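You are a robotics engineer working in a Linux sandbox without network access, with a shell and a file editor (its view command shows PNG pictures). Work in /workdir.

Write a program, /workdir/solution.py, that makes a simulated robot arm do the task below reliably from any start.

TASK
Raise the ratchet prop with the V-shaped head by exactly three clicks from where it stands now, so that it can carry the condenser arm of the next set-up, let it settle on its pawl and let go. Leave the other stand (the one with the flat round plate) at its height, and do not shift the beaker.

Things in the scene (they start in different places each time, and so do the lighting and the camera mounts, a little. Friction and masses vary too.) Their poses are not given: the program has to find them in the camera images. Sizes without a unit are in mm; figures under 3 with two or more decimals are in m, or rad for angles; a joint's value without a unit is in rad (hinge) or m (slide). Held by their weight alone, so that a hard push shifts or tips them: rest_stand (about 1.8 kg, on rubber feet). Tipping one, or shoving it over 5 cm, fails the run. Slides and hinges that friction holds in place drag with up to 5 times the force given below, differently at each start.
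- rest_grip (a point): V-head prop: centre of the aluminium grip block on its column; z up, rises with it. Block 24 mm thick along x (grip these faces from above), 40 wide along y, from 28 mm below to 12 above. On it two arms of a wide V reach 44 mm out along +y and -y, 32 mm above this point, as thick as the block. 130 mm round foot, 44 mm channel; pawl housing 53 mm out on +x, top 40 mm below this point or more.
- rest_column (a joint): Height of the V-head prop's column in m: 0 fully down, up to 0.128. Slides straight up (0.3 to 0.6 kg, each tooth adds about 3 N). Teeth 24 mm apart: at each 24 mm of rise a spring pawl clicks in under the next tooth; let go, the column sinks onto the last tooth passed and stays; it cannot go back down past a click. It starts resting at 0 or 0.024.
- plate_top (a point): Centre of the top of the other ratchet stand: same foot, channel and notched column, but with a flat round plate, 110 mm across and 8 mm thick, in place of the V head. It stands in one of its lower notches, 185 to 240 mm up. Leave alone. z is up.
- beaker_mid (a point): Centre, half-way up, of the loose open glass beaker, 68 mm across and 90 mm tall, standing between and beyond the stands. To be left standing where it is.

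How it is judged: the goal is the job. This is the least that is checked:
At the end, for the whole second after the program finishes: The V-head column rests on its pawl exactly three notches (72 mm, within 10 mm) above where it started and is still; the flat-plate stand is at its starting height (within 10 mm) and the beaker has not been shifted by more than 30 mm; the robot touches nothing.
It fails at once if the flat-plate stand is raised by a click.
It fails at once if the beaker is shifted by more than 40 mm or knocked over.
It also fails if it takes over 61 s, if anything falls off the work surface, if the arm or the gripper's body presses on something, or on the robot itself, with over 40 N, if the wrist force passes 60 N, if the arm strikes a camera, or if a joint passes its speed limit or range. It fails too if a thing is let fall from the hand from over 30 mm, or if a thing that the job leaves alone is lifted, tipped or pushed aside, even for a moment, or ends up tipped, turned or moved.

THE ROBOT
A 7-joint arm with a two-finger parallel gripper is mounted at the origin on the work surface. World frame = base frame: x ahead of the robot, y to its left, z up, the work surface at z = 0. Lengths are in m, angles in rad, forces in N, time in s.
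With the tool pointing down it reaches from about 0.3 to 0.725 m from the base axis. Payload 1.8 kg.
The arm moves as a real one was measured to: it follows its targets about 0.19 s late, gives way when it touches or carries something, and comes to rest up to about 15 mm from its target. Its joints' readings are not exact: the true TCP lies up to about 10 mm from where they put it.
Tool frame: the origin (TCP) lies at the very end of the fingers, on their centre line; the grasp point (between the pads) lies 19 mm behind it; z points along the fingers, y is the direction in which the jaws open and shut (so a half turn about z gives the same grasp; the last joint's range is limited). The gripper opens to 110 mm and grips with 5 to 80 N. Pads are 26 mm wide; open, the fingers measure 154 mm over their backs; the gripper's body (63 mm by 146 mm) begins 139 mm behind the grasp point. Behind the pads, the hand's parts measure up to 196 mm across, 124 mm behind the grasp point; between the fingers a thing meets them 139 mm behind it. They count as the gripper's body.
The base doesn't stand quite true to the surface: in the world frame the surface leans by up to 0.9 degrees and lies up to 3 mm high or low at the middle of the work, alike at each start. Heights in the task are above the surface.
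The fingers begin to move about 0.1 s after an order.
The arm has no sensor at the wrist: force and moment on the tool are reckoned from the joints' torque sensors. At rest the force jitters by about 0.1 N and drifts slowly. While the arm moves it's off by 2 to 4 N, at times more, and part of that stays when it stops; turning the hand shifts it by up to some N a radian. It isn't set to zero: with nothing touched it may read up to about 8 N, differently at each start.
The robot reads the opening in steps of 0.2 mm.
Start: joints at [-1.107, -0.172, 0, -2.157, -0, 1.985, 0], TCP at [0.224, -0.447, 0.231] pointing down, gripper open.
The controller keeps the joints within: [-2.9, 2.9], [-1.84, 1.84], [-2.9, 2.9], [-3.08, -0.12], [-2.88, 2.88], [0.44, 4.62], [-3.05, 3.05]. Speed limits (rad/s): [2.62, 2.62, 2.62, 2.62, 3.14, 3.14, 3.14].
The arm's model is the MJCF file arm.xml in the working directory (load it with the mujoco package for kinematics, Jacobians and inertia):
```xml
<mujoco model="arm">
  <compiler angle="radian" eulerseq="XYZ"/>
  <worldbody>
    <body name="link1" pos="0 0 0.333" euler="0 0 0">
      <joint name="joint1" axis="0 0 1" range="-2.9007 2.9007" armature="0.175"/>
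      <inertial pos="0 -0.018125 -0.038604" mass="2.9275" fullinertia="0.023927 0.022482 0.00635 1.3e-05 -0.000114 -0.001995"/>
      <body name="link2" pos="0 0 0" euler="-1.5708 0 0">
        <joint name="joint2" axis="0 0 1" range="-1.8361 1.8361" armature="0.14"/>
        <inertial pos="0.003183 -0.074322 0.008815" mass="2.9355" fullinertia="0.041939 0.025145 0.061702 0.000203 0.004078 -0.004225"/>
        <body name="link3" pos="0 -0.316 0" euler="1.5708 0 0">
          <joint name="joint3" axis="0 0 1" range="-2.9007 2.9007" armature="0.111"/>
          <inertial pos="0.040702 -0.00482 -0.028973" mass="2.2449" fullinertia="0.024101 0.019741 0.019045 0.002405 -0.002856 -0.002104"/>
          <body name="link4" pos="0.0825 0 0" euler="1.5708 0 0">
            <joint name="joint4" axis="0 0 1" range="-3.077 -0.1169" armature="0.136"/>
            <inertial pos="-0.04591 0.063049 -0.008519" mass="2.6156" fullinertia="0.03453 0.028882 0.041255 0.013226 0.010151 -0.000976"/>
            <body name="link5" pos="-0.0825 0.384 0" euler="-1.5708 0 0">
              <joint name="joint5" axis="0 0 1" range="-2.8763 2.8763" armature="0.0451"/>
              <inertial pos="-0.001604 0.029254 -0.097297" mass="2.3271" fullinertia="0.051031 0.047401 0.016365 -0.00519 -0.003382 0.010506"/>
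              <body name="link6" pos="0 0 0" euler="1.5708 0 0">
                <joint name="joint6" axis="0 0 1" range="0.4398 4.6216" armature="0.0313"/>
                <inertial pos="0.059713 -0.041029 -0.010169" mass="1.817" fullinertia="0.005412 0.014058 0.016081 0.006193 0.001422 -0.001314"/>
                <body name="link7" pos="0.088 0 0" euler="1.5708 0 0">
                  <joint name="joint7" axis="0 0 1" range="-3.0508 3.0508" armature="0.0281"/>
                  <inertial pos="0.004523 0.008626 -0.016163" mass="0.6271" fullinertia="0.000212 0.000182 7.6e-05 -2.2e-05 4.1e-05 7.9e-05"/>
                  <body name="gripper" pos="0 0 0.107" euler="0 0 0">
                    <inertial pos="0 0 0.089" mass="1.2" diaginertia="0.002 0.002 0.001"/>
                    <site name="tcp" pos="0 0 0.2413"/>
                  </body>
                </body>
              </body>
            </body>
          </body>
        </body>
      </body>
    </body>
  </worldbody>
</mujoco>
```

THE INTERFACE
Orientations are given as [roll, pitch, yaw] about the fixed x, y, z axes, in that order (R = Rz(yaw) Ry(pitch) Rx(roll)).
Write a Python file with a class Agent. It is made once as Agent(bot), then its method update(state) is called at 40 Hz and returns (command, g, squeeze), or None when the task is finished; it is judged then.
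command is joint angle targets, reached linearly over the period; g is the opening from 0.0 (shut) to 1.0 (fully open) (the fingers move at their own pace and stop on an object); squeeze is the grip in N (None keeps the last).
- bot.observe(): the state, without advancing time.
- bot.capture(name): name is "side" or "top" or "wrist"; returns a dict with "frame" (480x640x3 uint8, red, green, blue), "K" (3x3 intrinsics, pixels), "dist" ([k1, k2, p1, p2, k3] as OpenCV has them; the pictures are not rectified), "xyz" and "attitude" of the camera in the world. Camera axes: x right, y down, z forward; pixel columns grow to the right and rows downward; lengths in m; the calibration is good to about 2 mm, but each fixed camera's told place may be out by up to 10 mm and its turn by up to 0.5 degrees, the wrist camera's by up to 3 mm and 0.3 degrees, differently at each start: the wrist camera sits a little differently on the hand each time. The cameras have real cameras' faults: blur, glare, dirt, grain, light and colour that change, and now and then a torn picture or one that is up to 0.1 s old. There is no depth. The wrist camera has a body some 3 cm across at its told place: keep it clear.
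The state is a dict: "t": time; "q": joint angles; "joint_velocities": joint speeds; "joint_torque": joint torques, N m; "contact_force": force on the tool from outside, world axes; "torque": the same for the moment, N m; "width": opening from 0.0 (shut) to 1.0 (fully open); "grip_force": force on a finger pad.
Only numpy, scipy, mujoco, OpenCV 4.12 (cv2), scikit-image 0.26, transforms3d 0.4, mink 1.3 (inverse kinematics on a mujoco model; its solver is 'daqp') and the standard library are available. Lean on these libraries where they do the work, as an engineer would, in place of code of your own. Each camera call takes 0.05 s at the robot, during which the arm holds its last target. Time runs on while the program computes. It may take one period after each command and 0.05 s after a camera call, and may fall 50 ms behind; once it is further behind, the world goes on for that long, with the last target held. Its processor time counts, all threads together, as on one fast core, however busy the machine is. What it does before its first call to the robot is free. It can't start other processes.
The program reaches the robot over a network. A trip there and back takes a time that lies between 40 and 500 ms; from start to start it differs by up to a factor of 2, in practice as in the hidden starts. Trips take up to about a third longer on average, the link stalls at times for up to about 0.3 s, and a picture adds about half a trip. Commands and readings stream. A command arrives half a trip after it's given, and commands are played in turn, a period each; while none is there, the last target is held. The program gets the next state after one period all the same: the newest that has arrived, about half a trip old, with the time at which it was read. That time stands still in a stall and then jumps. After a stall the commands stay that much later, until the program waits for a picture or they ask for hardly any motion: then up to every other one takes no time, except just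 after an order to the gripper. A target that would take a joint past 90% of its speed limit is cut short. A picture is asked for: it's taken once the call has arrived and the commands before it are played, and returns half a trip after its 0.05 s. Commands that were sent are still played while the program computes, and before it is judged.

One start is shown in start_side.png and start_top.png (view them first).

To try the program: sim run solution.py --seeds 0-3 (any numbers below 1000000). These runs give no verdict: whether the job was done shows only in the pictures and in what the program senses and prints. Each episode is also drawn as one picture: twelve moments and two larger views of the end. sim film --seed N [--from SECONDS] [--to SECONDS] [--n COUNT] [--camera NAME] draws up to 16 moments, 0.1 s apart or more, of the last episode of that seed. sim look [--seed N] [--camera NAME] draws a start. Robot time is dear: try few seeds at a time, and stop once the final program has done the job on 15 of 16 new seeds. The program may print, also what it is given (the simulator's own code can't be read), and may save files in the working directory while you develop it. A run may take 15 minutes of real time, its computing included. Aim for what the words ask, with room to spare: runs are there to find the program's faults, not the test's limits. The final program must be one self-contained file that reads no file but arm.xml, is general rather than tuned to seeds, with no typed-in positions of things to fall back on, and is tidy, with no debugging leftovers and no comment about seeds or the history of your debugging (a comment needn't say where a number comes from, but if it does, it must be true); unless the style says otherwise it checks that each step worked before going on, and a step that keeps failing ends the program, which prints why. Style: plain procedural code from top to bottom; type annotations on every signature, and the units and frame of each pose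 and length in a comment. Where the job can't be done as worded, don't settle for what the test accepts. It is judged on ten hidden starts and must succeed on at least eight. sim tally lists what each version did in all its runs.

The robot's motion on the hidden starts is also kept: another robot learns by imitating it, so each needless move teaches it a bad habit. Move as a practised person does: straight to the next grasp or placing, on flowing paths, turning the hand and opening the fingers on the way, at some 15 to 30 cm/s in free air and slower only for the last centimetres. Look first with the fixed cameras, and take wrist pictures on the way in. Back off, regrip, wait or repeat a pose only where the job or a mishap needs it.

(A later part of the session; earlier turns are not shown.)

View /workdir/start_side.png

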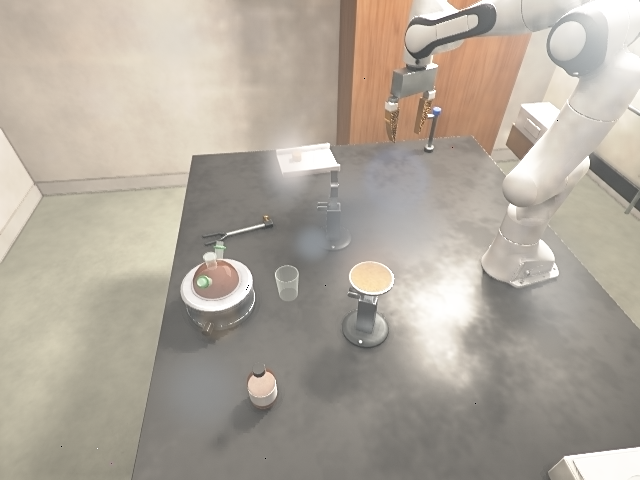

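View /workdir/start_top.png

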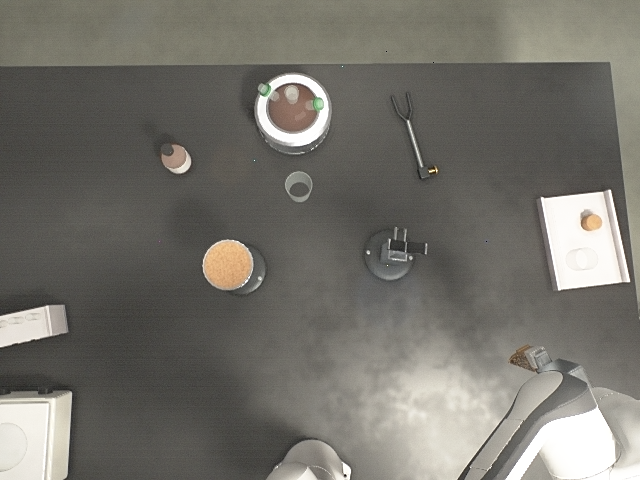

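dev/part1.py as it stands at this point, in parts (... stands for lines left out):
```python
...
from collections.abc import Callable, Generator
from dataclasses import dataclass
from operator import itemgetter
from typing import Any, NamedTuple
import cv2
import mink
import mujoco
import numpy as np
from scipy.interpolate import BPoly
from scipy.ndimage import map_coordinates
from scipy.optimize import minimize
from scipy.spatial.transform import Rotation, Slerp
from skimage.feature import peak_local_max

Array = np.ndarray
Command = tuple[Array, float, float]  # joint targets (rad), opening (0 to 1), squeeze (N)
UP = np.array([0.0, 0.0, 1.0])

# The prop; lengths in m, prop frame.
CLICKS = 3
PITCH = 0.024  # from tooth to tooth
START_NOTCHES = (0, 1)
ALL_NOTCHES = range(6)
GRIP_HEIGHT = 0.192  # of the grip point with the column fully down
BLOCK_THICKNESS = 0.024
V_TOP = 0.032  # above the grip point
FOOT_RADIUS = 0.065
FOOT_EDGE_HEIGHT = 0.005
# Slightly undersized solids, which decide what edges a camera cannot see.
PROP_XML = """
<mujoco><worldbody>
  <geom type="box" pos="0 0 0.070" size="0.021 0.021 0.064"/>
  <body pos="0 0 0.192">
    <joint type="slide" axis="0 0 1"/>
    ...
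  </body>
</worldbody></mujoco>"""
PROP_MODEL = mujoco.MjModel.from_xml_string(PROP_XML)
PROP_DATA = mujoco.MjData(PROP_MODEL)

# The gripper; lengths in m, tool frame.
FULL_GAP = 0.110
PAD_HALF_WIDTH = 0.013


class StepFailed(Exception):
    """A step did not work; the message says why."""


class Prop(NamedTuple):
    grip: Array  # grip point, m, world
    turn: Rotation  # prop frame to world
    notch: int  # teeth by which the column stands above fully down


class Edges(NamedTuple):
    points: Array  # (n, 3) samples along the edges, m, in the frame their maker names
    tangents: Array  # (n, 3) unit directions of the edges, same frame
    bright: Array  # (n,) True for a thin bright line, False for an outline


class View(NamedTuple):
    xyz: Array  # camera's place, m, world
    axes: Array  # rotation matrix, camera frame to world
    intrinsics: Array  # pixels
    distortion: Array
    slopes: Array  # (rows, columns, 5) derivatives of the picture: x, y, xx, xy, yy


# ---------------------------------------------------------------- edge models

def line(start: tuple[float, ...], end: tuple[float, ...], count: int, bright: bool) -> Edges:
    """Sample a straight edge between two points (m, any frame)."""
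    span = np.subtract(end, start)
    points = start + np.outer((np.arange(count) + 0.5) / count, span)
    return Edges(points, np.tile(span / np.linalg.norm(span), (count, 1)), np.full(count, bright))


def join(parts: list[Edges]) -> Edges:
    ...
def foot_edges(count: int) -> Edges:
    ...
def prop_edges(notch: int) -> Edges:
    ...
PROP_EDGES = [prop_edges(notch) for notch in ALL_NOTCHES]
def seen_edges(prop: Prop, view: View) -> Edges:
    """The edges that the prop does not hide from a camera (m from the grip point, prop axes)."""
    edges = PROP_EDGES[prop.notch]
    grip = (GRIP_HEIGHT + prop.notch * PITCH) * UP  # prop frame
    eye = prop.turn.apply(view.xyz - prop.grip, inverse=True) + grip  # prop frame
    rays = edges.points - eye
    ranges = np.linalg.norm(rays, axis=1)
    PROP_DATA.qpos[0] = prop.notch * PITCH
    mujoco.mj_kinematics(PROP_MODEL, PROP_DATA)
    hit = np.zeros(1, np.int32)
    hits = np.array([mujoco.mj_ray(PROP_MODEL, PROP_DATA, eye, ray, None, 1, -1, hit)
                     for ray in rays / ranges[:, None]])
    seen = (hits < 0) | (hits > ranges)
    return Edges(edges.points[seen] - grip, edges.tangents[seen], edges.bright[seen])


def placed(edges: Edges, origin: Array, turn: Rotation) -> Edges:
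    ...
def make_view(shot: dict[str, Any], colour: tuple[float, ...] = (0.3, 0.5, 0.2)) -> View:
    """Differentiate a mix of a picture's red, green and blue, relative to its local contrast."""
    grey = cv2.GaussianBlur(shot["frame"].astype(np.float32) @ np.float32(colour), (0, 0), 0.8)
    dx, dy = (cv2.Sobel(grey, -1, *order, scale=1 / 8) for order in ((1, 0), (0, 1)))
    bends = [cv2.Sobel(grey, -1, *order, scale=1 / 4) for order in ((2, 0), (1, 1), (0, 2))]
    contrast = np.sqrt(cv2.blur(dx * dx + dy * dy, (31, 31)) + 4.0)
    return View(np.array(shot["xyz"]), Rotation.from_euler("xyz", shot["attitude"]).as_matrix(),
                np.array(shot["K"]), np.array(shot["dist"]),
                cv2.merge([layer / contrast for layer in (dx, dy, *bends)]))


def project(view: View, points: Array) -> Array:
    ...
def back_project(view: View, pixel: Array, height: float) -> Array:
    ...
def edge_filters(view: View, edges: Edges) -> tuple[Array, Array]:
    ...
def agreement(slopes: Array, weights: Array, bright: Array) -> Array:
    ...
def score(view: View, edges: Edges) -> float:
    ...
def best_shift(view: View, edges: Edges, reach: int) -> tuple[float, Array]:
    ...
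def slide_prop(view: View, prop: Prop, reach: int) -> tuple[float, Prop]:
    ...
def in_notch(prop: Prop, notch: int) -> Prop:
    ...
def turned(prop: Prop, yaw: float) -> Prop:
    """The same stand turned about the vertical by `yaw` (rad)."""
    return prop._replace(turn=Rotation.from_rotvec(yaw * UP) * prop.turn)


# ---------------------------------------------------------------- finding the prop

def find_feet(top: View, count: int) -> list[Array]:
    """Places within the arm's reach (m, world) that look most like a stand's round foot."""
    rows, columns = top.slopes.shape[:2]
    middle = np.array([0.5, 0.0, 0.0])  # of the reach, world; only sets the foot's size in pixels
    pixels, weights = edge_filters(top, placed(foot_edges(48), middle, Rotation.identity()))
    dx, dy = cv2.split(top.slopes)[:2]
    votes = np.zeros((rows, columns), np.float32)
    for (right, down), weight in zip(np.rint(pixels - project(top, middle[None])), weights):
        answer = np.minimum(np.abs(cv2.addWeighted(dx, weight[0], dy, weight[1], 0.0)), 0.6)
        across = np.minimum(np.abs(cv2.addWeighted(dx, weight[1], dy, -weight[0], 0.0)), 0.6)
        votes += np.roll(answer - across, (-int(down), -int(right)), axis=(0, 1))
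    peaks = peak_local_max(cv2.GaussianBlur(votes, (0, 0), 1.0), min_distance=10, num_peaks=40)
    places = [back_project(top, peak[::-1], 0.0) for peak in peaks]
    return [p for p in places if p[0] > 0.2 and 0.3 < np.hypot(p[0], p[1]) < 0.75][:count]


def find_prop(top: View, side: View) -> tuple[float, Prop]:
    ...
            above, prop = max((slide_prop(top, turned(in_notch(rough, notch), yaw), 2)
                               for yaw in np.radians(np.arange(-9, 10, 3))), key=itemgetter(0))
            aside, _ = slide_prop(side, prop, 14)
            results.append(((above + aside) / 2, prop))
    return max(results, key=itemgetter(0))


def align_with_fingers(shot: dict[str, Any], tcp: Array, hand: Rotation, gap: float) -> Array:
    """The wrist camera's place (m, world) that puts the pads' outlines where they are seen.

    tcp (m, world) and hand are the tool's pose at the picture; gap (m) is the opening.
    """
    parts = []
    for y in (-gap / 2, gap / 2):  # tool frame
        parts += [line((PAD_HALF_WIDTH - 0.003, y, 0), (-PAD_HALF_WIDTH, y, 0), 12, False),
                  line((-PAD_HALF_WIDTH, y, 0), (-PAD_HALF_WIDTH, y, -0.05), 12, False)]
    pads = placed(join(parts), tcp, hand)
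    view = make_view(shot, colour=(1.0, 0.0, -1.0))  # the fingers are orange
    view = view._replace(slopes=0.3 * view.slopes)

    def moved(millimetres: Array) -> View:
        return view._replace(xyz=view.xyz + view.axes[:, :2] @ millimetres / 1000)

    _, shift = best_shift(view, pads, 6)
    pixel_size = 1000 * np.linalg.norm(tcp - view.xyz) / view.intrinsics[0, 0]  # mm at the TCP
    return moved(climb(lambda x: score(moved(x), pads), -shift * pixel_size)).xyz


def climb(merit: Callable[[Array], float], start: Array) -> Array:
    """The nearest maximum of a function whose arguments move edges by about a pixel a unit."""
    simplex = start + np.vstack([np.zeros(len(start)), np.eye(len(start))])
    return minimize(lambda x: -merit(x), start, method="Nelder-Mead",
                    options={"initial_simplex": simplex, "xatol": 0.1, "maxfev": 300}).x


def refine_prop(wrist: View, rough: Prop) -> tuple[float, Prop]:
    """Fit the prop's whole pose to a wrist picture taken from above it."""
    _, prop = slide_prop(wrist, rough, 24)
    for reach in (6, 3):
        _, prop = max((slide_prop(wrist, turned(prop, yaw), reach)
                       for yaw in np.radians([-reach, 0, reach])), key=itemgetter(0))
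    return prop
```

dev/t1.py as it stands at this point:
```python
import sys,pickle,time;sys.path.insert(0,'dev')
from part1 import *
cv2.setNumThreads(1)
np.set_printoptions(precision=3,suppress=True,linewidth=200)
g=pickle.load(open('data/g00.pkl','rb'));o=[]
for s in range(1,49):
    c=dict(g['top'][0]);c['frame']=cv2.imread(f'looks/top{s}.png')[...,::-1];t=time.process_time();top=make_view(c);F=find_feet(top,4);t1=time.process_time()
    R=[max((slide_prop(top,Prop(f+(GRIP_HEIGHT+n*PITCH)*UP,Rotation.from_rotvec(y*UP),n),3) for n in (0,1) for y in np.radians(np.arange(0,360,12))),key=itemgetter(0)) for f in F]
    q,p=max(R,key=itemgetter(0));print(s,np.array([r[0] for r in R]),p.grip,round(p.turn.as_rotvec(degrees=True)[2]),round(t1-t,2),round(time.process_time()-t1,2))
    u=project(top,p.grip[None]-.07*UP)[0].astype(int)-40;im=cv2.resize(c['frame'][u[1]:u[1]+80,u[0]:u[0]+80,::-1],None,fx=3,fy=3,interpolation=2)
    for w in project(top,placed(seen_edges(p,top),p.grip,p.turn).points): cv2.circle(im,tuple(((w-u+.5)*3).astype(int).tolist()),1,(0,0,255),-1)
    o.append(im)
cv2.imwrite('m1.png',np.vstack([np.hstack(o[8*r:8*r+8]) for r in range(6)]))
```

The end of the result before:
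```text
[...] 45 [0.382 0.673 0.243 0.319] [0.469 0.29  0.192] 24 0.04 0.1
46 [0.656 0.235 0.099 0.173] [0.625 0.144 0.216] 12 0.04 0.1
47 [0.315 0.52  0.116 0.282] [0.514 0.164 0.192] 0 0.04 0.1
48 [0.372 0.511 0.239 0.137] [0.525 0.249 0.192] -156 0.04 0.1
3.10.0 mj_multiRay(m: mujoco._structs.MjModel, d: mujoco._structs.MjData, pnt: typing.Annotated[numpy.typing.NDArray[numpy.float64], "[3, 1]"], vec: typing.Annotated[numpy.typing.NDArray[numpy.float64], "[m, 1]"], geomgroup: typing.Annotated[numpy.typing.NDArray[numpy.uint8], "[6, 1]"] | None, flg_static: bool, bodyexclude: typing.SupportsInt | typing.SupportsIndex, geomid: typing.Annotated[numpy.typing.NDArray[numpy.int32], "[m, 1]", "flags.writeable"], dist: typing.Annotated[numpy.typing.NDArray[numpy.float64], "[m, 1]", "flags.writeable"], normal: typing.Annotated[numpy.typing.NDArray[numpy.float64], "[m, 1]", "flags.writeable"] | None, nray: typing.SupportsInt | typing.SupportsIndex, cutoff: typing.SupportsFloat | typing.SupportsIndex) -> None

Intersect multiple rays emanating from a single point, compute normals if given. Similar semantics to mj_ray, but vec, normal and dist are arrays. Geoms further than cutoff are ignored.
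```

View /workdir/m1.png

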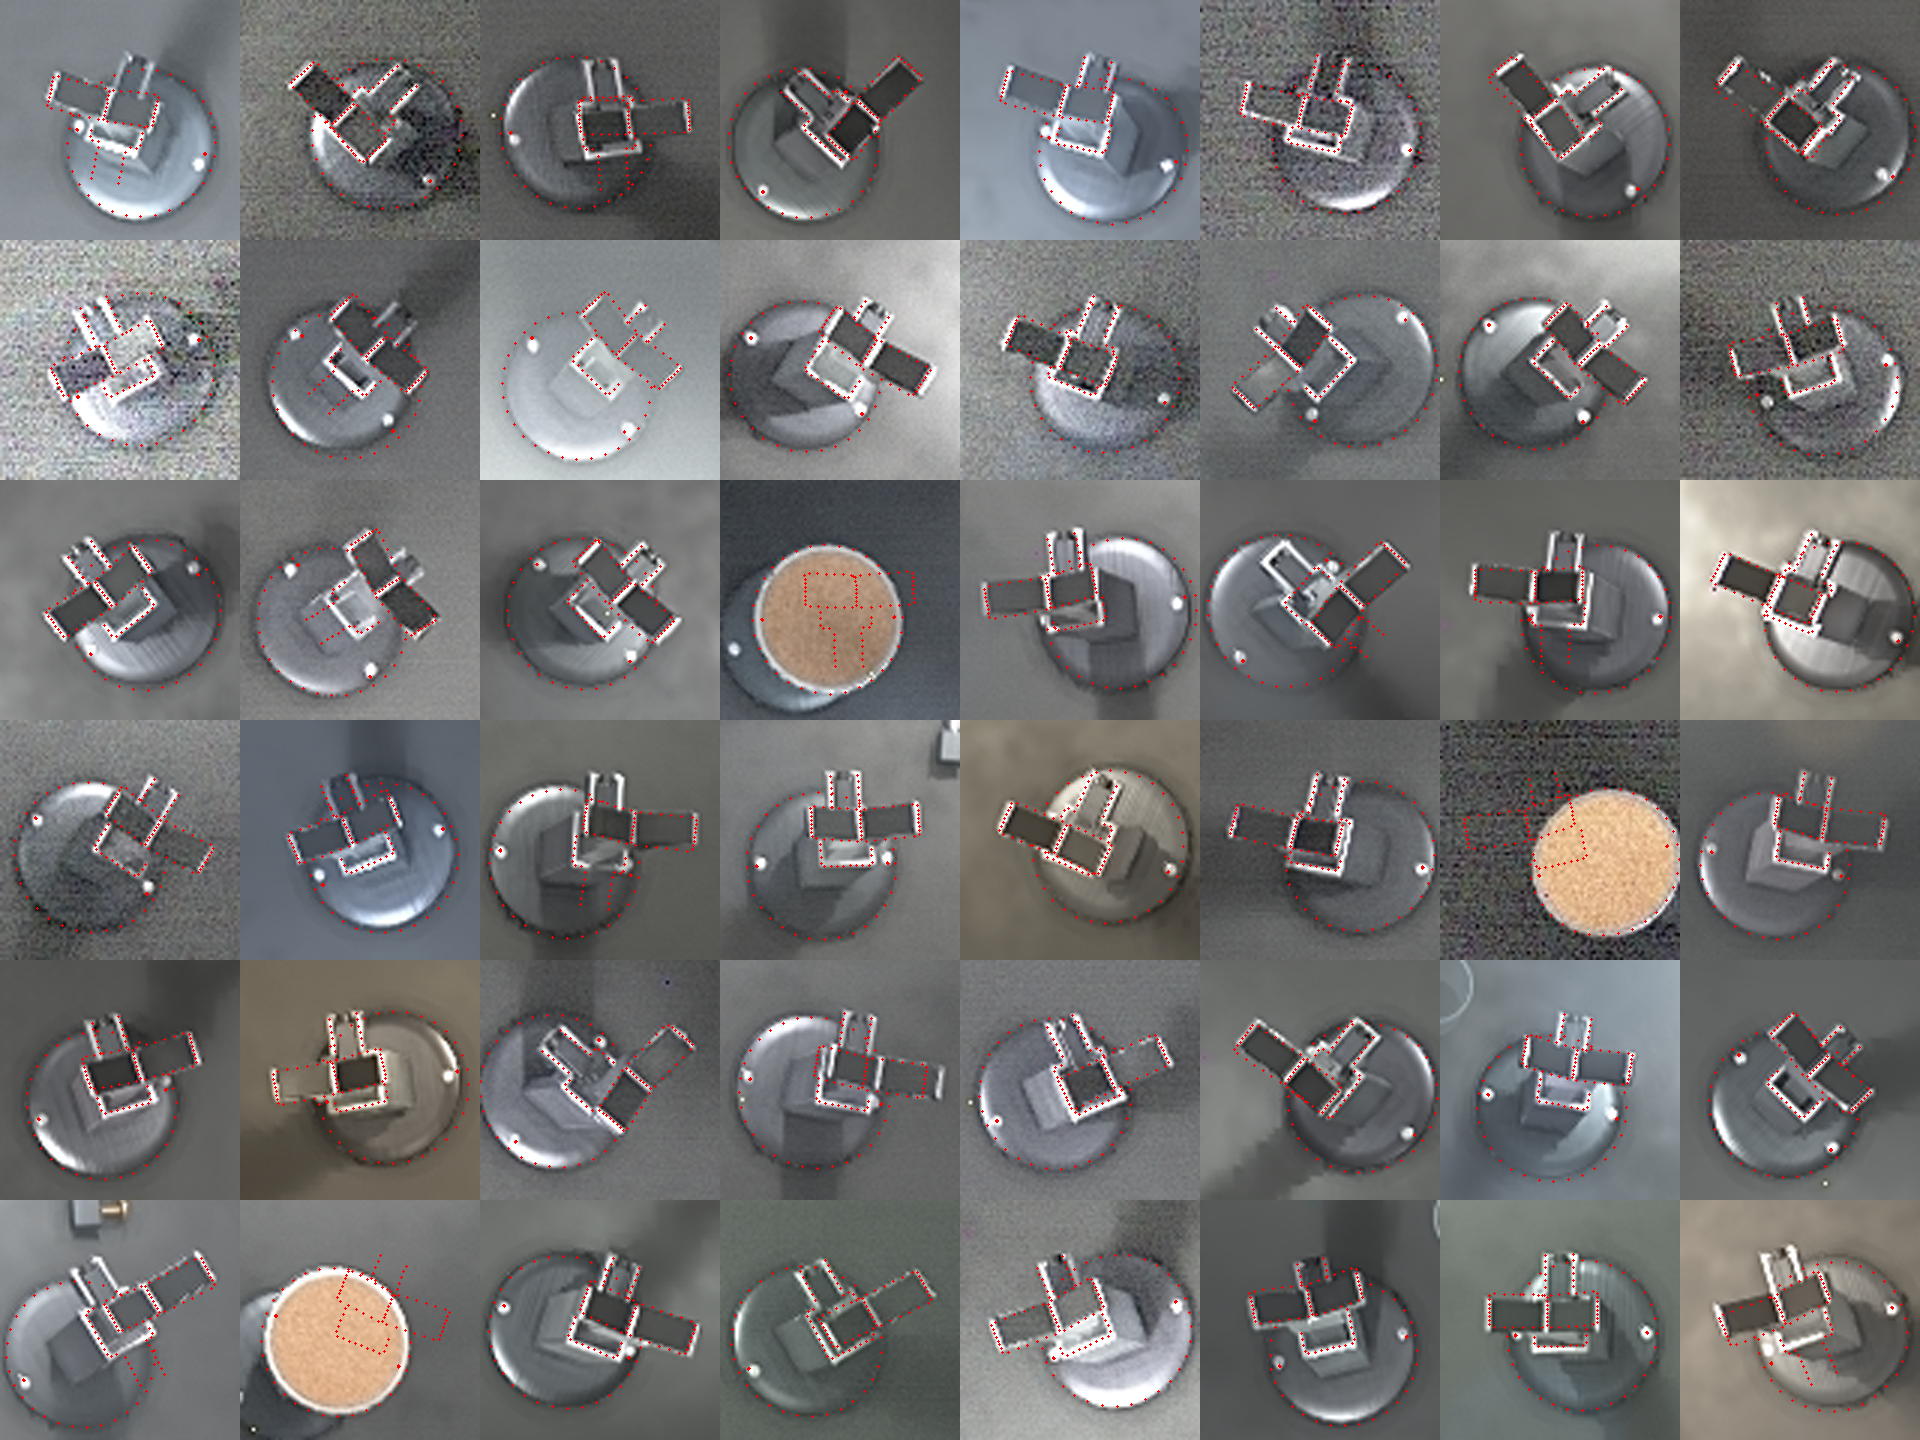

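```bash
cd /workdir; python - <<'E'
s=open('dev/part1.py').read()
a=s.index('    hit = np.zeros(1');b=s.index('    seen = (hits')
s=s[:a]+'''    hits = np.zeros(len(rays))
    mujoco.mj_multiRay(PROP_MODEL, PROP_DATA, eye, (rays / ranges[:, None]).ravel(), None, True,
                       -1, np.zeros(len(rays), np.int32), hits, None, len(rays), mujoco.mjMAXVAL)
'''+s[b:]
a=s.index('def find_feet');b=s.index('def align_with')
s=s[:a]+'''def find_heads(top: View, count: int) -> list[Array]:
    """Places within reach (m, world, at grip height) where bright lines cross, as on the head."""
    _, _, xx, xy, yy = cv2.split(top.slopes)
    spread = np.hypot(xx - yy, 2 * xy) + 1e-6
    lines = np.clip((spread - xx - yy) / 2 - 0.8, 0.0, 1.0)
    density = cv2.GaussianBlur(lines, (0, 0), 9.0)
    peaks = peak_local_max(density, min_distance=12, num_peaks=60)
    places = [back_project(top, peak[::-1], GRIP_HEIGHT) for peak in peaks]
    return [p for p in places if p[0] > 0.2 and 0.3 < np.hypot(p[0], p[1]) < 0.75][:count]


def find_prop(top: View, side: View) -> tuple[float, Prop]:
    """Try the model at each likely place: the best mean score of the two pictures, and its pose."""
    trials = [slide_prop(top, Prop(head, Rotation.from_rotvec(yaw * UP), 0), 8)
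              for head in find_heads(top, 6) for yaw in np.radians(np.arange(-84, 90, 12))]
    results = []
    for _, rough in sorted(trials, key=itemgetter(0))[-2:]:
        for notch in START_NOTCHES:
            above, prop = max((slide_prop(top, turned(in_notch(rough, notch), yaw + flip), 4)
                               for yaw in np.radians(np.arange(-9, 10, 3)) for flip in (0, np.pi)),
                              key=itemgetter(0))
            aside, _ = slide_prop(side, prop, 14)
            results.append(((above + aside) / 2, prop))
    return max(results, key=itemgetter(0))


'''+s[b:]
open('dev/part1.py','w').write(s)
t=open('dev/t1.py').read()
t=t.replace('find_feet(top,4)','find_heads(top,6)').replace("Prop(f+(GRIP_HEIGHT+n*PITCH)*UP,Rotation.from_rotvec(y*UP),n),3) for n in (0,1) for y in np.radians(np.arange(0,360,12))","Prop(f,Rotation.from_rotvec(y*UP),0),8) for y in np.radians(np.arange(-84,90,12))").replace("p.grip,round","p.grip,(1e3*(p.grip-F[int(np.argmax([r[0] for r in R]))]))[:2].round(),round")
open('dev/t1.py','w').write(t)
E
OMP_NUM_THREADS=1 python dev/t1.py
```

```text
1 [0.539 0.267 0.292 0.258 0.207 0.218] [0.583 0.167 0.192] [14.  2.] -24 0.03 0.09
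2 [0.395 0.401 0.311 0.383 0.401 0.378] [ 0.517 -0.389  0.192] [-7.  5.] -24 0.02 0.07
3 [0.424 0.267 0.273 0.266 0.227 0.189] [ 0.46  -0.242  0.192] [-13. -12.] 0 0.02 0.07
4 [0.294 0.34  0.326 0.203 0.196 0.25 ] [ 0.524 -0.27   0.192] [ -0. -18.] 48 0.02 0.07
5 [0.456 0.308 0.258 0.214 0.169 0.271] [0.618 0.219 0.192] [19.  7.] -24 0.02 0.07
6 [0.384 0.365 0.403 0.407 0.396 0.408] [ 0.447 -0.034  0.192] [-11.  -6.] 84 0.02 0.07
7 [0.354 0.174 0.22  0.211 0.222 0.249] [0.532 0.214 0.192] [-18.  18.] -48 0.02 0.07
8 [0.304 0.287 0.276 0.239 0.305 0.233] [0.663 0.04  0.192] [ 11. -12.] 72 0.02 0.08
9 [0.373 0.405 0.429 0.405 0.444 0.495] [ 0.591 -0.413  0.192] [ 4. -5.] 84 0.02 0.07
10 [0.267 0.365 0.268 0.238 0.313 0.268] [ 0.574 -0.143  0.192] [  4. -14.] -36 0.02 0.07
11 [0.257 0.552 0.318 0.23  0.256 0.231] [ 0.593 -0.238  0.192] [  4. -18.] -48 0.02 0.07
12 [0.495 0.309 0.335 0.227 0.285 0.22 ] [ 0.491 -0.268  0.192] [-13.  -4.] -24 0.02 0.07
13 [0.392 0.38  0.368 0.387 0.358 0.358] [ 0.32  -0.587  0.192] [0. 4.] -84 0.02 0.07
14 [0.6   0.273 0.235 0.228 0.228 0.205] [0.47  0.34  0.192] [ 7. 18.] 48 0.02 0.07
15 [0.207 0.674 0.243 0.236 0.244 0.237] [ 0.484 -0.254  0.192] [-11.   1.] -48 0.02 0.07
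16 [0.347 0.41  0.389 0.363 0.438 0.381] [0.45  0.317 0.192] [16. 18.] 84 0.02 0.06
17 [0.608 0.241 0.196 0.28  0.305 0.263] [0.505 0.198 0.192] [-13.  -5.] 36 0.02 0.06
18 [0.264 0.393 0.323 0.245 0.256 0.246] [ 0.562 -0.261  0.192] [ -5. -15.] -48 0.02 0.06
19 [0.562 0.243 0.325 0.289 0.224 0.178] [ 0.482 -0.156  0.192] [-9.  9.] -48 0.02 0.06
20 [0.48  0.283 0.282 0.233 0.273 0.259] [0.62  0.183 0.192] [11. -2.] -12 0.02 0.06
21 [0.316 0.214 0.167 0.201 0.21  0.261] [0.514 0.35  0.192] [-11.  18.] 24 0.01 0.06
22 [0.296 0.214 0.231 0.279 0.209 0.222] [ 0.471 -0.264  0.192] [  4. -18.] 48 0.02 0.06
23 [0.404 0.213 0.244 0.236 0.198 0.246] [0.558 0.282 0.192] [-2. 11.] 0 0.01 0.06
24 [0.586 0.293 0.221 0.209 0.23  0.25 ] [0.529 0.308 0.192] [-6. 18.] -24 0.02 0.06
25 [0.375 0.372 0.349 0.335 0.434 0.328] [0.296 0.333 0.192] [13.  7.] 0 0.02 0.06
26 [0.463 0.249 0.222 0.257 0.255 0.201] [0.538 0.174 0.192] [14.  5.] 24 0.01 0.06
27 [0.301 0.197 0.248 0.255 0.21  0.205] [ 0.544 -0.278  0.192] [-18. -12.] 60 0.01 0.06
28 [0.741 0.234 0.249 0.22  0.231 0.266] [ 0.589 -0.19   0.192] [ 5. -2.] 0 0.02 0.06
29 [0.66  0.232 0.245 0.199 0.214 0.259] [0.443 0.222 0.192] [-4. 11.] -24 0.02 0.07
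30 [0.293 0.322 0.283 0.216 0.245 0.212] [0.679 0.003 0.192] [12.  4.] 60 0.02 0.06
31 [0.403 0.405 0.433 0.408 0.392 0.395] [ 0.67  -0.185  0.192] [14.  8.] -84 0.02 0.06
32 [0.697 0.21  0.209 0.241 0.285 0.276] [ 0.593 -0.238  0.192] [ 11. -10.] -12 0.02 0.06
33 [0.389 0.232 0.224 0.244 0.271 0.242] [ 0.567 -0.151  0.192] [11. -7.] 24 0.02 0.07
34 [0.518 0.256 0.257 0.263 0.217 0.243] [0.451 0.268 0.192] [0. 9.] 12 0.02 0.06
35 [0.283 0.259 0.273 0.235 0.23  0.243] [ 0.251 -0.469  0.192] [ 2. 13.] 0 0.02 0.06
36 [0.379 0.237 0.235 0.234 0.22  0.211] [ 0.487 -0.236  0.192] [-16. -12.] -12 0.02 0.06
37 [0.636 0.234 0.319 0.229 0.222 0.217] [ 0.484 -0.247  0.192] [ -5. -17.] 24 0.02 0.06
38 [0.279 0.218 0.235 0.241 0.219 0.235] [0.533 0.272 0.192] [ 5. 16.] -60 0.01 0.06
39 [0.566 0.2   0.271 0.237 0.212 0.238] [ 0.609 -0.112  0.192] [ 7. -0.] -12 0.02 0.06
40 [0.248 0.532 0.273 0.174 0.213 0.203] [ 0.551 -0.142  0.192] [14. -1.] -48 0.02 0.07
41 [0.461 0.233 0.239 0.21  0.163 0.231] [ 0.626 -0.303  0.192] [ -0. -18.] 24 0.02 0.07
42 [0.521 0.24  0.201 0.205 0.25  0.239] [0.569 0.253 0.192] [ 5. 11.] -24 0.02 0.07
43 [0.389 0.235 0.214 0.23  0.272 0.256] [ 0.449 -0.274  0.192] [  6. -14.] -24 0.02 0.07
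44 [0.479 0.216 0.228 0.209 0.221 0.237] [ 0.515 -0.258  0.192] [ -0. -18.] 24 0.02 0.07
45 [0.322 0.345 0.339 0.325 0.315 0.693] [0.469 0.289 0.192] [5. 9.] 24 0.02 0.07
46 [0.591 0.236 0.237 0.176 0.308 0.22 ] [0.626 0.147 0.192] [14.  5.] 12 0.02 0.07
47 [0.703 0.218 0.185 0.227 0.248 0.229] [0.513 0.165 0.192] [ 9. -2.] 0 0.02 0.07
48 [0.459 0.223 0.246 0.188 0.203 0.249] [0.53  0.252 0.192] [-13.   9.] 12 0.02 0.07
```

```bash
cd /workdir; python - <<'E'
s=open('dev/part1.py').read()
s=s.replace('''    contrast = np.sqrt(cv2.blur(dx * dx + dy * dy, (31, 31)) + 4.0)
''','''    energy = dx * dx + dy * dy
    grain = np.median(energy[::4, ::4])
    contrast = np.sqrt(0.5 * cv2.blur(energy, (31, 31)) + 12 * grain + 4.0)
''')
s=s.replace("/ 2 - 0.8, 0.0, 1.0)","/ 2 - 0.6, 0.0, 0.6)").replace("(0, 0), 9.0)","(0, 0), 12.0)").replace(" + 1e-6\n","\n")
open('dev/part1.py','w').write(s)
t=open('dev/t1.py').read()
t=t.replace("0),8) for y","n),12) for n in (0,1) for y").replace('top,6','top,4')
open('dev/t1.py','w').write(t)
E
OMP_NUM_THREADS=1 python dev/t1.py
```

```text
1 [0.307 0.573 0.337 0.223] [0.583 0.167 0.192] [11.  2.] -24 0.04 0.19
2 [0.319 0.631 0.314 0.315] [0.496 0.205 0.192] [2. 9.] -48 0.03 0.19
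3 [0.273 0.611 0.303 0.314] [ 0.462 -0.244  0.192] [ -7. -15.] 0 0.02 0.18
4 [0.331 0.281 0.59  0.358] [ 0.531 -0.274  0.192] [  4. -20.] 48 0.02 0.19
5 [0.326 0.526 0.265 0.316] [0.618 0.219 0.192] [16.  5.] -12 0.02 0.17
6 [0.64  0.295 0.281 0.317] [0.532 0.214 0.192] [ 5. 11.] -12 0.02 0.18
7 [0.288 0.72  0.263 0.31 ] [0.541 0.223 0.192] [-4. 22.] -48 0.02 0.16
8 [0.318 0.297 0.567 0.295] [0.531 0.281 0.192] [-4. 27.] -36 0.02 0.15
9 [0.51  0.322 0.314 0.322] [0.45  0.138 0.192] [-7.  0.] 24 0.02 0.16
10 [0.313 0.421 0.282 0.333] [ 0.576 -0.14   0.192] [ 7. -7.] -48 0.02 0.15
11 [0.254 0.638 0.336 0.281] [ 0.592 -0.24   0.192] [ 4. -9.] -48 0.02 0.15
12 [0.346 0.673 0.274 0.335] [ 0.493 -0.266  0.192] [ 2. -7.] -36 0.02 0.15
13 [0.286 0.628 0.267 0.272] [0.522 0.187 0.192] [2. 7.] -24 0.02 0.15
14 [0.296 0.666 0.238 0.273] [0.472 0.342 0.192] [0. 9.] 48 0.02 0.15
15 [0.313 0.265 0.721 0.305] [ 0.484 -0.254  0.192] [ -9. -13.] -48 0.02 0.15
16 [0.271 0.453 0.323 0.31 ] [0.53  0.138 0.192] [5. 7.] 12 0.02 0.15
17 [0.27  0.693 0.316 0.296] [0.505 0.198 0.192] [11.  0.] 36 0.02 0.17
18 [0.312 0.576 0.33  0.272] [ 0.565 -0.263  0.192] [ 2. -9.] -60 0.02 0.21
19 [0.373 0.285 0.689 0.284] [ 0.482 -0.156  0.192] [ 2. -0.] -48 0.02 0.17
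20 [0.309 0.305 0.514 0.337] [0.62  0.183 0.192] [9. 2.] -12 0.02 0.17
21 [0.285 0.53  0.264 0.288] [0.501 0.345 0.192] [-15.  22.] 12 0.02 0.18
22 [0.278 0.366 0.356 0.26 ] [ 0.459 -0.279  0.192] [ -5. -26.] 48 0.02 0.19
23 [0.25  0.337 0.516 0.316] [0.558 0.291 0.192] [ 3. 16.] 0 0.02 0.19
24 [0.749 0.254 0.278 0.261] [0.529 0.31  0.192] [-4. 18.] -24 0.02 0.19
25 [0.31  0.324 0.562 0.316] [ 0.51  -0.298  0.192] [ -9. -19.] -36 0.02 0.19
26 [0.299 0.279 0.506 0.267] [0.538 0.174 0.192] [11.  7.] 24 0.02 0.18
27 [0.332 0.372 0.325 0.286] [ 0.544 -0.293  0.192] [ -7. -22.] -12 0.02 0.18
28 [0.258 0.274 0.781 0.307] [ 0.589 -0.19   0.192] [ 2. -2.] 0 0.02 0.21
29 [0.298 0.678 0.29  0.346] [0.443 0.222 0.192] [-15.  15.] -24 0.02 0.21
30 [0.336 0.654 0.319 0.294] [0.518 0.312 0.192] [-2. 16.] -12 0.02 0.21
31 [0.453 0.287 0.279 0.24 ] [ 0.435 -0.099  0.192] [ 4. -7.] -24 0.02 0.2
32 [0.283 0.261 0.729 0.348] [ 0.593 -0.238  0.192] [ 7. -9.] -12 0.03 0.17
33 [0.269 0.306 0.492 0.289] [ 0.569 -0.149  0.192] [ 7. -7.] 12 0.02 0.17
34 [0.303 0.574 0.242 0.299] [0.451 0.268 0.192] [-2. 11.] 12 0.02 0.15
35 [0.306 0.374 0.298 0.301] [ 0.447 -0.329  0.192] [ -5. -26.] 48 0.02 0.16
36 [0.244 0.27  0.423 0.303] [ 0.487 -0.236  0.192] [ -9. -13.] -12 0.02 0.17
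37 [0.308 0.682 0.305 0.307] [ 0.484 -0.247  0.192] [ -7. -17.] 24 0.02 0.19
38 [0.334 0.526 0.339 0.27 ] [0.522 0.285 0.192] [-2. 22.] -48 0.02 0.19
39 [0.325 0.299 0.625 0.338] [ 0.611 -0.113  0.192] [14. -1.] -12 0.02 0.21
40 [0.297 0.705 0.294 0.293] [ 0.554 -0.144  0.192] [ 7. -7.] -48 0.02 0.18
41 [0.266 0.52  0.312 0.205] [ 0.626 -0.303  0.192] [ -7. -22.] 24 0.02 0.16
42 [0.276 0.25  0.549 0.315] [0.569 0.25  0.192] [2. 9.] -24 0.02 0.17
43 [0.276 0.43  0.309 0.339] [ 0.449 -0.274  0.192] [ -0. -13.] -24 0.02 0.17
44 [0.273 0.557 0.252 0.359] [ 0.515 -0.258  0.192] [ -5. -15.] 24 0.02 0.16
45 [0.305 0.705 0.326 0.338] [0.469 0.291 0.192] [11. 20.] 24 0.02 0.16
46 [0.286 0.29  0.817 0.301] [0.628 0.147 0.192] [12.  5.] 12 0.02 0.16
47 [0.271 0.22  0.753 0.294] [0.513 0.165 0.192] [-2.  4.] 0 0.02 0.17
48 [0.301 0.512 0.253 0.253] [0.528 0.252 0.192] [-2.  9.] 12 0.02 0.17
```

```bash
cd /workdir; python - <<'E'
s=open('dev/part1.py').read()
s=s[:s.index('def refine_prop')]
s=s.replace('''Prop(head, Rotation.from_rotvec(yaw * UP), 0), 8)
              for head in find_heads(top, 6) for yaw in np.radians(np.arange(-84, 90, 12))]''','''in_notch(Prop(head, Rotation.from_rotvec(yaw * UP), 0), notch), 14)
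              for head in find_heads(top, 5) for notch in START_NOTCHES
              for yaw in np.radians(np.arange(-84, 90, 12))]''')
s=s.replace('''PAD_HALF_WIDTH = 0.013
''','''PAD_HALF_WIDTH = 0.013
GRASP_DEPTH = 0.019  # from the TCP back to the grasp point
CLEAR_GAP = 0.056  # opening with which the fingers pass the head
SQUEEZE = 40.0  # N

# The arm, taken as springs and dampers at the joints and at the TCP, with dry joint friction.
PERIOD = 0.025
JOINT_STIFFNESS = np.diag([40.0, 30.0, 50.0, 25.0, 35.0, 25.0, 10.0])  # N m / rad
TOOL_STIFFNESS = np.diag([400.0, 400.0, 400.0, 15.0, 15.0, 15.0])  # N / m, N m / rad
FRICTION = np.array([0.55, 0.65, 0.45, 0.70, 0.90, 0.95, 0.31])  # N m
TORQUE_BIAS = np.array([0.0, -0.1, 0.0, -0.3, 0.0, -0.3, 0.0])  # N m
LEAD = 0.15  # s by which targets run ahead, to offset the damping
STEER_RATE = 0.5  # share of a tracking error removed per round trip

# The motion; heights in m along world z, speeds in m/s.
TRAVEL_HEIGHT = 0.31  # of the TCP, world; above both stands
HEAD_CLEARANCE = 0.035  # of the fingertips over the V
TRAVEL_SPEED = 0.30
NEAR_SPEED = 0.08
LIFT_SPEED = 0.07
LEAVE_SPEED = 0.18
OVERLIFT = 0.011  # past the last wanted tooth
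ATTEMPTS = 3
MIN_SCORE = 0.35  # of a trusted match between model and picture
''')
s=s.replace('''UP = np.array''','''Motion = Generator[Command, None, None]
UP = np.array''')
s=s.replace('''

# ---------------------------------------------------------------- edge models''','''

@dataclass
class Arm:
    bot: Any
    state: dict[str, Any]  # newest reading
    plan: mink.Configuration  # the joints as they should be
    tcp: Array  # wanted TCP, m, world
    hand: Rotation  # wanted turn, tool frame to world
    sent: list[tuple[Array, Rotation]]  # tcp and hand of every command so far
    trim: Array  # correction to the wanted pose: m and rotation vector, world
    drag: Array  # side on which each joint's friction acts, -1 to 1
    trip: float = 0.5  # s from giving a command to reading its effect
    gap: float = FULL_GAP  # wanted opening, m
    load: float = 0.0  # N with which the hand should pull up


# ---------------------------------------------------------------- edge models''')
s+='''def polish(wrist: View, prop: Prop) -> tuple[float, Prop]:
    """Fit all six freedoms of a pose that is already within a few pixels: score and pose."""
    edges = seen_edges(prop, wrist)
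    sight = (prop.grip - wrist.xyz) / np.linalg.norm(prop.grip - wrist.xyz)

    def varied(x: Array) -> tuple[Array, Rotation]:
        return (prop.grip + 0.001 * np.array([x[0], x[1], 0.0]) + 0.005 * x[2] * sight,
                Rotation.from_rotvec(x[3:] * (0.01, 0.01, 0.03)) * prop.turn)

    def merit(x: Array) -> float:
        return score(wrist, placed(edges, *varied(x))) - 0.001 * np.sum(x[2:5] ** 2)

    best = climb(merit, np.zeros(6))
    return merit(best), Prop(*varied(best), prop.notch)


def refine_prop(wrist: View, rough: Prop) -> tuple[float, Prop]:
    """Fit the prop to a wrist picture taken from just above it: score and pose."""
    results = []
    for notch in START_NOTCHES:
        _, prop = slide_prop(wrist, in_notch(rough, notch), 30)
        _, prop = max((slide_prop(wrist, turned(prop, yaw), 10)
                       for yaw in np.radians([-6, -3, 0, 3, 6])), key=itemgetter(0))
        results.append(polish(wrist, slide_prop(wrist, prop, 3)[1]))
    return max(results, key=itemgetter(0))


# ---------------------------------------------------------------- moving the arm

def tool_pose(q: Array) -> tuple[Array, Rotation]:
    """The TCP (m, world) and the hand's turn at joint angles q (rad)."""
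    ARM_DATA.qpos[:] = q
    mujoco.mj_kinematics(ARM_MODEL, ARM_DATA)
    site = ARM_DATA.site("tcp")
    return site.xpos.copy(), Rotation.from_matrix(site.xmat.reshape(3, 3))


def make_arm(bot: Any) -> Arm:
    state = bot.observe()
    return Arm(bot, state, mink.Configuration(ARM_MODEL, np.array(state["q"])),
               *tool_pose(state["q"]), sent=[], trim=np.zeros(6), drag=np.zeros(7))


def solve_joints(plan: mink.Configuration, tcp: Array, hand: Rotation) -> None:
    """Bring the planned joints to a nearby tool pose (m, world), keeping the elbow upright."""
    reach = mink.FrameTask("tcp", "site", position_cost=1.0, orientation_cost=0.3)
    reach.set_target(mink.SE3(np.append(hand.as_quat(scalar_first=True), tcp)))
    elbow = mink.PostureTask(ARM_MODEL, cost=[0, 0, 0.1, 0, 0, 0, 0])
    elbow.set_target(np.zeros(7))
    for _ in range(2):
        speeds = mink.solve_ik(plan, [reach, elbow], PERIOD, "daqp", damping=1e-6)
        plan.integrate_inplace(speeds, PERIOD)


def command(arm: Arm) -> Command:
    """One period's command for the wanted pose, offset for the arm's lag, friction and load."""
    before = arm.plan.q
    solve_joints(arm.plan, arm.tcp + arm.trim[:3], Rotation.from_rotvec(arm.trim[3:]) * arm.hand)
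    arm.sent.append((arm.tcp, arm.hand))
    step = arm.plan.q - before
    arm.drag = np.clip(arm.drag + np.clip(step / 0.002, -0.4, 0.4), -1.0, 1.0)
    jacobian = np.zeros((6, 7))
    mujoco.mj_jacSite(ARM_MODEL, arm.plan.data, jacobian[:3], jacobian[3:], ARM_MODEL.site("tcp").id)
    torque = FRICTION * arm.drag + TORQUE_BIAS + jacobian[2] * arm.load
    give = np.linalg.solve(JOINT_STIFFNESS + jacobian.T @ TOOL_STIFFNESS @ jacobian, torque)
    return arm.plan.q + step * LEAD / PERIOD + give, arm.gap / FULL_GAP, SQUEEZE


def steer(arm: Arm) -> None:
    """Trim away the sideways and angular error from the pose that was wanted a round trip ago."""
    wanted_tcp, wanted_hand = arm.sent[-min(len(arm.sent), round(arm.trip / PERIOD))]
    tcp, hand = tool_pose(arm.state["q"])
    error = np.append((wanted_tcp - tcp) * (1, 1, 0), (wanted_hand * hand.inv()).as_rotvec())
    limit = np.repeat([0.015, 0.05], 3)  # m, rad
    arm.trim = np.clip(arm.trim + error * STEER_RATE * PERIOD / arm.trip, -limit, limit)


def paced(length: float, speed: float, ramp: float) -> Array:
    """Shares of a way of `length` (m) done after each period, easing in and out over `ramp` (s)."""
    duration = max(length / speed, 0.5 * ramp) + ramp
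    times = np.arange(PERIOD / 2, duration, PERIOD)
    speeds = 1 - np.cos(np.pi * np.minimum(np.minimum(times, duration - times) / ramp, 1.0))
    done = np.cumsum(speeds)
    return done / done[-1]


def ease(share: float) -> float:
    """Rise smoothly from 0 to 1 as `share` does, and stay there beyond."""
    return 0.5 - 0.5 * np.cos(np.pi * np.clip(share, 0.0, 1.0))


def hold(arm: Arm, seconds: float, until: Callable[[], bool] = bool) -> Motion:
    """Keep the pose for `seconds` of the robot's time, or until the condition is met."""
    end = arm.state["t"] + seconds
    while arm.state["t"] < end and not until():
        yield command(arm)


def move_vertically(arm: Arm, height: float, speed: float, load: float) -> Motion:
    """Take the TCP straight to `height` (m, world), taking up `load` (N) at the outset."""
    start, first_load = arm.tcp, arm.load
    for count, share in enumerate(paced(abs(height - start[2]), speed, 0.3), 1):
        arm.tcp = start + share * (height - start[2]) * UP
        arm.load = first_load + (load - first_load) * ease(count * PERIOD / 0.3)
        steer(arm)
        yield command(arm)


def read_gap(arm: Arm) -> float:
    """The fingers' opening, m."""
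    return arm.state["width"] * FULL_GAP


def read_height(arm: Arm) -> float:
    """The TCP's height, m, world."""
    return float(tool_pose(arm.state["q"])[0][2])


# ---------------------------------------------------------------- the steps of the job

def survey(arm: Arm) -> Prop:
    """Find the prop with the fixed cameras, and time the link by how long their pictures take."""
    for _ in range(ATTEMPTS):
        began = arm.bot.observe()["t"]
        shots = [arm.bot.capture(name) for name in ("top", "side")]
        picture_time = (arm.bot.observe()["t"] - began) / len(shots)
        arm.trip = float(np.clip((picture_time - 0.05) / 1.5 + 0.12, 0.2, 0.8))
        quality, prop = find_prop(*map(make_view, shots))
        if quality > MIN_SCORE:
            return prop
    raise StepFailed("the fixed cameras do not show the V-head prop")


def grasp_turn(prop: Prop, near: Rotation) -> Rotation:
    """Of the two turns of the hand (world) that grip the block from above, the nearer one."""
    turns = [prop.turn * Rotation.from_euler("xyz", [np.pi, 0.0, yaw])
             for yaw in (-np.pi / 2, np.pi / 2)]
    return turns[np.argmin([(turn * near.inv()).magnitude() for turn in turns])]


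def fly_over(arm: Arm, prop: Prop) -> Motion:
    """Arc over the other stand and come down to just above the V, turning the hand on the way."""
    start, goal = arm.tcp, prop.grip + (V_TOP + HEAD_CLEARANCE) * UP  # m, world
    mid_range = Rotation.from_euler("xyz", [np.pi, 0.0, np.arctan2(goal[1], goal[0])])
    turning = Slerp([0, 1], Rotation.concatenate([arm.hand, grasp_turn(prop, mid_range)]))
    knots = start + np.outer([0.0, 0.1, 0.5, 1.0, 1.0], goal - start)
    knots[1:4, 2] = TRAVEL_HEIGHT + np.array([0.05, 0.0, 0.02])
    path = BPoly(knots[:, None], [0, 1])(np.linspace(0, 1, 1000))
    way = np.append(0.0, np.cumsum(np.linalg.norm(np.diff(path, axis=0), axis=1)))
    for share in paced(way[-1], TRAVEL_SPEED, 0.6):
        arm.tcp = np.array([np.interp(share * way[-1], way, axis) for axis in path.T])
        arm.hand = turning(share)
        yield command(arm)
    for _ in range(8):  # the picture that follows may be up to 0.1 s old
        yield command(arm)


def look_closely(arm: Arm, rough: Prop) -> Prop:
    """Measure the prop against the fingers, which cancels the errors of joints and mount."""
    for _ in range(ATTEMPTS):
        shot = arm.bot.capture("wrist")
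        arm.state = arm.bot.observe()
        place = align_with_fingers(shot, *tool_pose(arm.state["q"]), read_gap(arm))
        quality, prop = refine_prop(make_view(shot)._replace(xyz=place), rough)
        if quality > MIN_SCORE:
            return prop
    raise StepFailed("the wrist camera does not show the V head under the hand")


def descend(arm: Arm, prop: Prop) -> Motion:
    """Line up while still above the V, then straddle the block as the fingers narrow."""
    start, goal = arm.tcp, prop.grip - GRASP_DEPTH * prop.turn.apply(UP)  # m, world
    turning = Slerp([0, 1], Rotation.concatenate([arm.hand, grasp_turn(prop, arm.hand)]))
    for share in paced(np.linalg.norm(goal - start), NEAR_SPEED, 0.4):
        lined_up = 1 - max(0.0, 1 - share / 0.45) ** 2
        arm.tcp = start + (goal - start) * (lined_up, lined_up, share)
        arm.hand = turning(lined_up)
        arm.gap = FULL_GAP + (CLEAR_GAP - FULL_GAP) * share
        steer(arm)
        yield command(arm)
    end = arm.state["t"] + 3.0
    while True:
        miss = np.abs(arm.hand.apply(tool_pose(arm.state["q"])[0] - goal, inverse=True))  # tool
        if np.all(miss < (0.004, 0.001, 0.008)) or arm.state["t"] > end:
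            break
        steer(arm)
        yield command(arm)
    if np.any(miss > (0.006, 0.003, 0.012)):
        raise StepFailed(f"the hand stays {1000 * miss.max():.0f} mm from the grip block")


def grip(arm: Arm) -> Motion:
    """Close gently on the block, and adopt the pose in which the hand then holds it."""
    for share in paced(CLEAR_GAP - BLOCK_THICKNESS, 0.1, 0.2):
        arm.gap = CLEAR_GAP + (BLOCK_THICKNESS - CLEAR_GAP) * share
        yield command(arm)
    arm.gap = 0.0

    def holding() -> bool:
        return (arm.state["grip_force"] > 0.7 * SQUEEZE
                and abs(read_gap(arm) - BLOCK_THICKNESS) < 0.006)

    yield from hold(arm, 2.5, holding)
    if not holding():
        raise StepFailed(f"the fingers closed to {1000 * read_gap(arm):.0f} mm, not on the block")
    tcp, hand = tool_pose(arm.state["q"])
    arm.trim += np.append(arm.tcp - tcp, (arm.hand * hand.inv()).as_rotvec())
    arm.tcp, arm.hand = tcp, hand


def raise_column(arm: Arm) -> Motion:
    """Lift to between the last wanted tooth and the next, then lower onto the pawl."""
    seat = arm.tcp[2] + CLICKS * PITCH  # TCP height with the column on the wanted tooth, world
    for _ in range(ATTEMPTS):
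        short = seat + OVERLIFT - read_height(arm)
        yield from move_vertically(arm, arm.tcp[2] + short, LIFT_SPEED, COLUMN_WEIGHT)
        yield from hold(arm, arm.trip + 0.4)
        if read_height(arm) > seat + 0.006:
            break
    else:
        raise StepFailed("the column does not come up")
    yield from move_vertically(arm, seat - 0.002, 0.04, 0.0)
    yield from hold(arm, arm.trip + 0.4)


def let_go(arm: Arm) -> Motion:
    """Open the fingers and draw them straight up, clear of the V."""
    arm.gap = CLEAR_GAP

    def opened() -> bool:
        return read_gap(arm) > BLOCK_THICKNESS + 0.006

    yield from hold(arm, 2.5, opened)
    if not opened():
        raise StepFailed("the fingers do not open")
    yield from move_vertically(arm, arm.tcp[2] + GRASP_DEPTH + V_TOP + HEAD_CLEARANCE,
                               LEAVE_SPEED, 0.0)


def do_job(arm: Arm) -> Motion:
    try:
        prop = survey(arm)
        yield from fly_over(arm, prop)
        prop = look_closely(arm, prop)
        yield from descend(arm, prop)
        yield from grip(arm)
        yield from raise_column(arm)
        yield from let_go(arm)
    except StepFailed as reason:
        print(f"Stopped: {reason}.")


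class Agent:
    def __init__(self, bot: Any) -> None:
        self.arm = make_arm(bot)
        self.job = do_job(self.arm)

    def update(self, state: dict[str, Any]) -> Command | None:
        self.arm.state = state
        return next(self.job, None)
'''
s=s.replace('PERIOD = 0.025\n','ARM_MODEL = mujoco.MjModel.from_xml_path("arm.xml")\nARM_DATA = mujoco.MjData(ARM_MODEL)\nPERIOD = 0.025\n').replace('FOOT_RADIUS = 0.065\n','COLUMN_WEIGHT = 4.5  # N, middle of its range\nFOOT_RADIUS = 0.065\n')
open('solution.py','w').write(s)
E
cat > dev/tail.py <<'E'

import pickle,os,time
_LOG=[];_PICS=[];_PH=['start'];_RES={}
class _Bot:
    def __init__(s,b): s.b=b
    def observe(s): return s.b.observe()
    def capture(s,n):
        c=s.b.capture(n);_PICS.append((n,_PH[0],c,s.b.observe()));return c
def _wrap(n):
    f=globals()[n]
    def g(*a):
        _PH[0]=n
        if EXTRA and n in('grip','let_go'): a[0].bot.capture('wrist');a[0].state=a[0].bot.observe()
        r=f(*a)
        if isinstance(r,Prop): _RES[n]=(r.grip,r.turn.as_rotvec(),r.notch);print(n,r.grip.round(4),r.turn.as_euler('xyz',degrees=True).round(1),r.notch,round(a[0].trip,2))
        return r
    globals()[n]=g
for _n in 'survey fly_over look_closely descend grip raise_column lift_past seat_column let_go confirm'.split():
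    if _n in globals(): _wrap(_n)
_A=Agent
class Agent(_A):
    def __init__(s,bot): super().__init__(_Bot(bot))
    def update(s,st):
        c=super().update(st);a=s.arm
        _LOG.append((_PH[0],st,c,a.tcp.copy(),a.hand.as_rotvec(),a.trim.copy(),a.drag.copy()))
        if c is None:
            _PH[0]='end'
            for n in('side','top','wrist'): a.bot.capture(n)
            f='data/r%d.pkl'%time.time_ns();print(f);pickle.dump((_LOG,_PICS,_RES),open(f,'wb'))
        return c
E
cat > dev/show.py <<'E'
import sys,pickle;sys.path.insert(0,'.')
from solution import *
np.set_printoptions(precision=1,suppress=True,linewidth=220,floatmode='fixed',sign=' ')
L,P,R=pickle.load(open(sys.argv[1],'rb'));g=R['look_closely'][0]-GRASP_DEPTH*UP;T=Rotation.from_rotvec(R['look_closely'][1]*UP).inv()
k=[i for i,l in enumerate(L) if l[0]=='descend'][0]
for ph,s,c,t,h,tr,dr in L[k-12::int(sys.argv[2])]:
    p,H=tool_pose(s['q'])
    print(ph[:5],'%.2f'%s['t'],'ref',T.apply(t-g)*1e3,'is',T.apply(p-g)*1e3,T.apply((H*Rotation.from_rotvec(h).inv()).as_rotvec(degrees=True)),'F',T.apply(s['contact_force']),'w %.1f %.0f'%(s['width']*110,s['grip_force']))
E
(cat solution.py; echo EXTRA=1; cat dev/tail.py) > dev/run.py; sim run dev/run.py --seeds 3-4
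```

```text
seed 3: ran (15.7 s, 0.4 s of it while the program computed)
  peaks (forces smoothed over 0.04 s; joint_speed as a share of its limit): {'wrist_N': 9.14, 'joint_speed': 0.31}
  printed:
    survey [ 0.4588 -0.2469  0.192 ] [0. 0. 9.] 0 0.34
    look_closely [ 0.4546 -0.2473  0.1933] [ 0.4 -0.3  9.6] 0 0.34
    data/r1799215423144447488.pkl
seed 4: ran (16.04 s, 0.41 s of it while the program computed)
  peaks (forces smoothed over 0.04 s; joint_speed as a share of its limit): {'wrist_N': 8.02, 'joint_speed': 0.25}
  printed:
    survey [ 0.5377 -0.2712  0.216 ] [ 0.  0. 45.] 1 0.35
    look_closely [ 0.5417 -0.2813  0.2162] [ 0.3  0.4 44.9] 1 0.35
    data/r1799215423357070285.pkl
seed 3 drawn, picture: /workdir/pics/film_4_3.png
seed 4 drawn, picture: /workdir/pics/film_4_4.png
2 run
```

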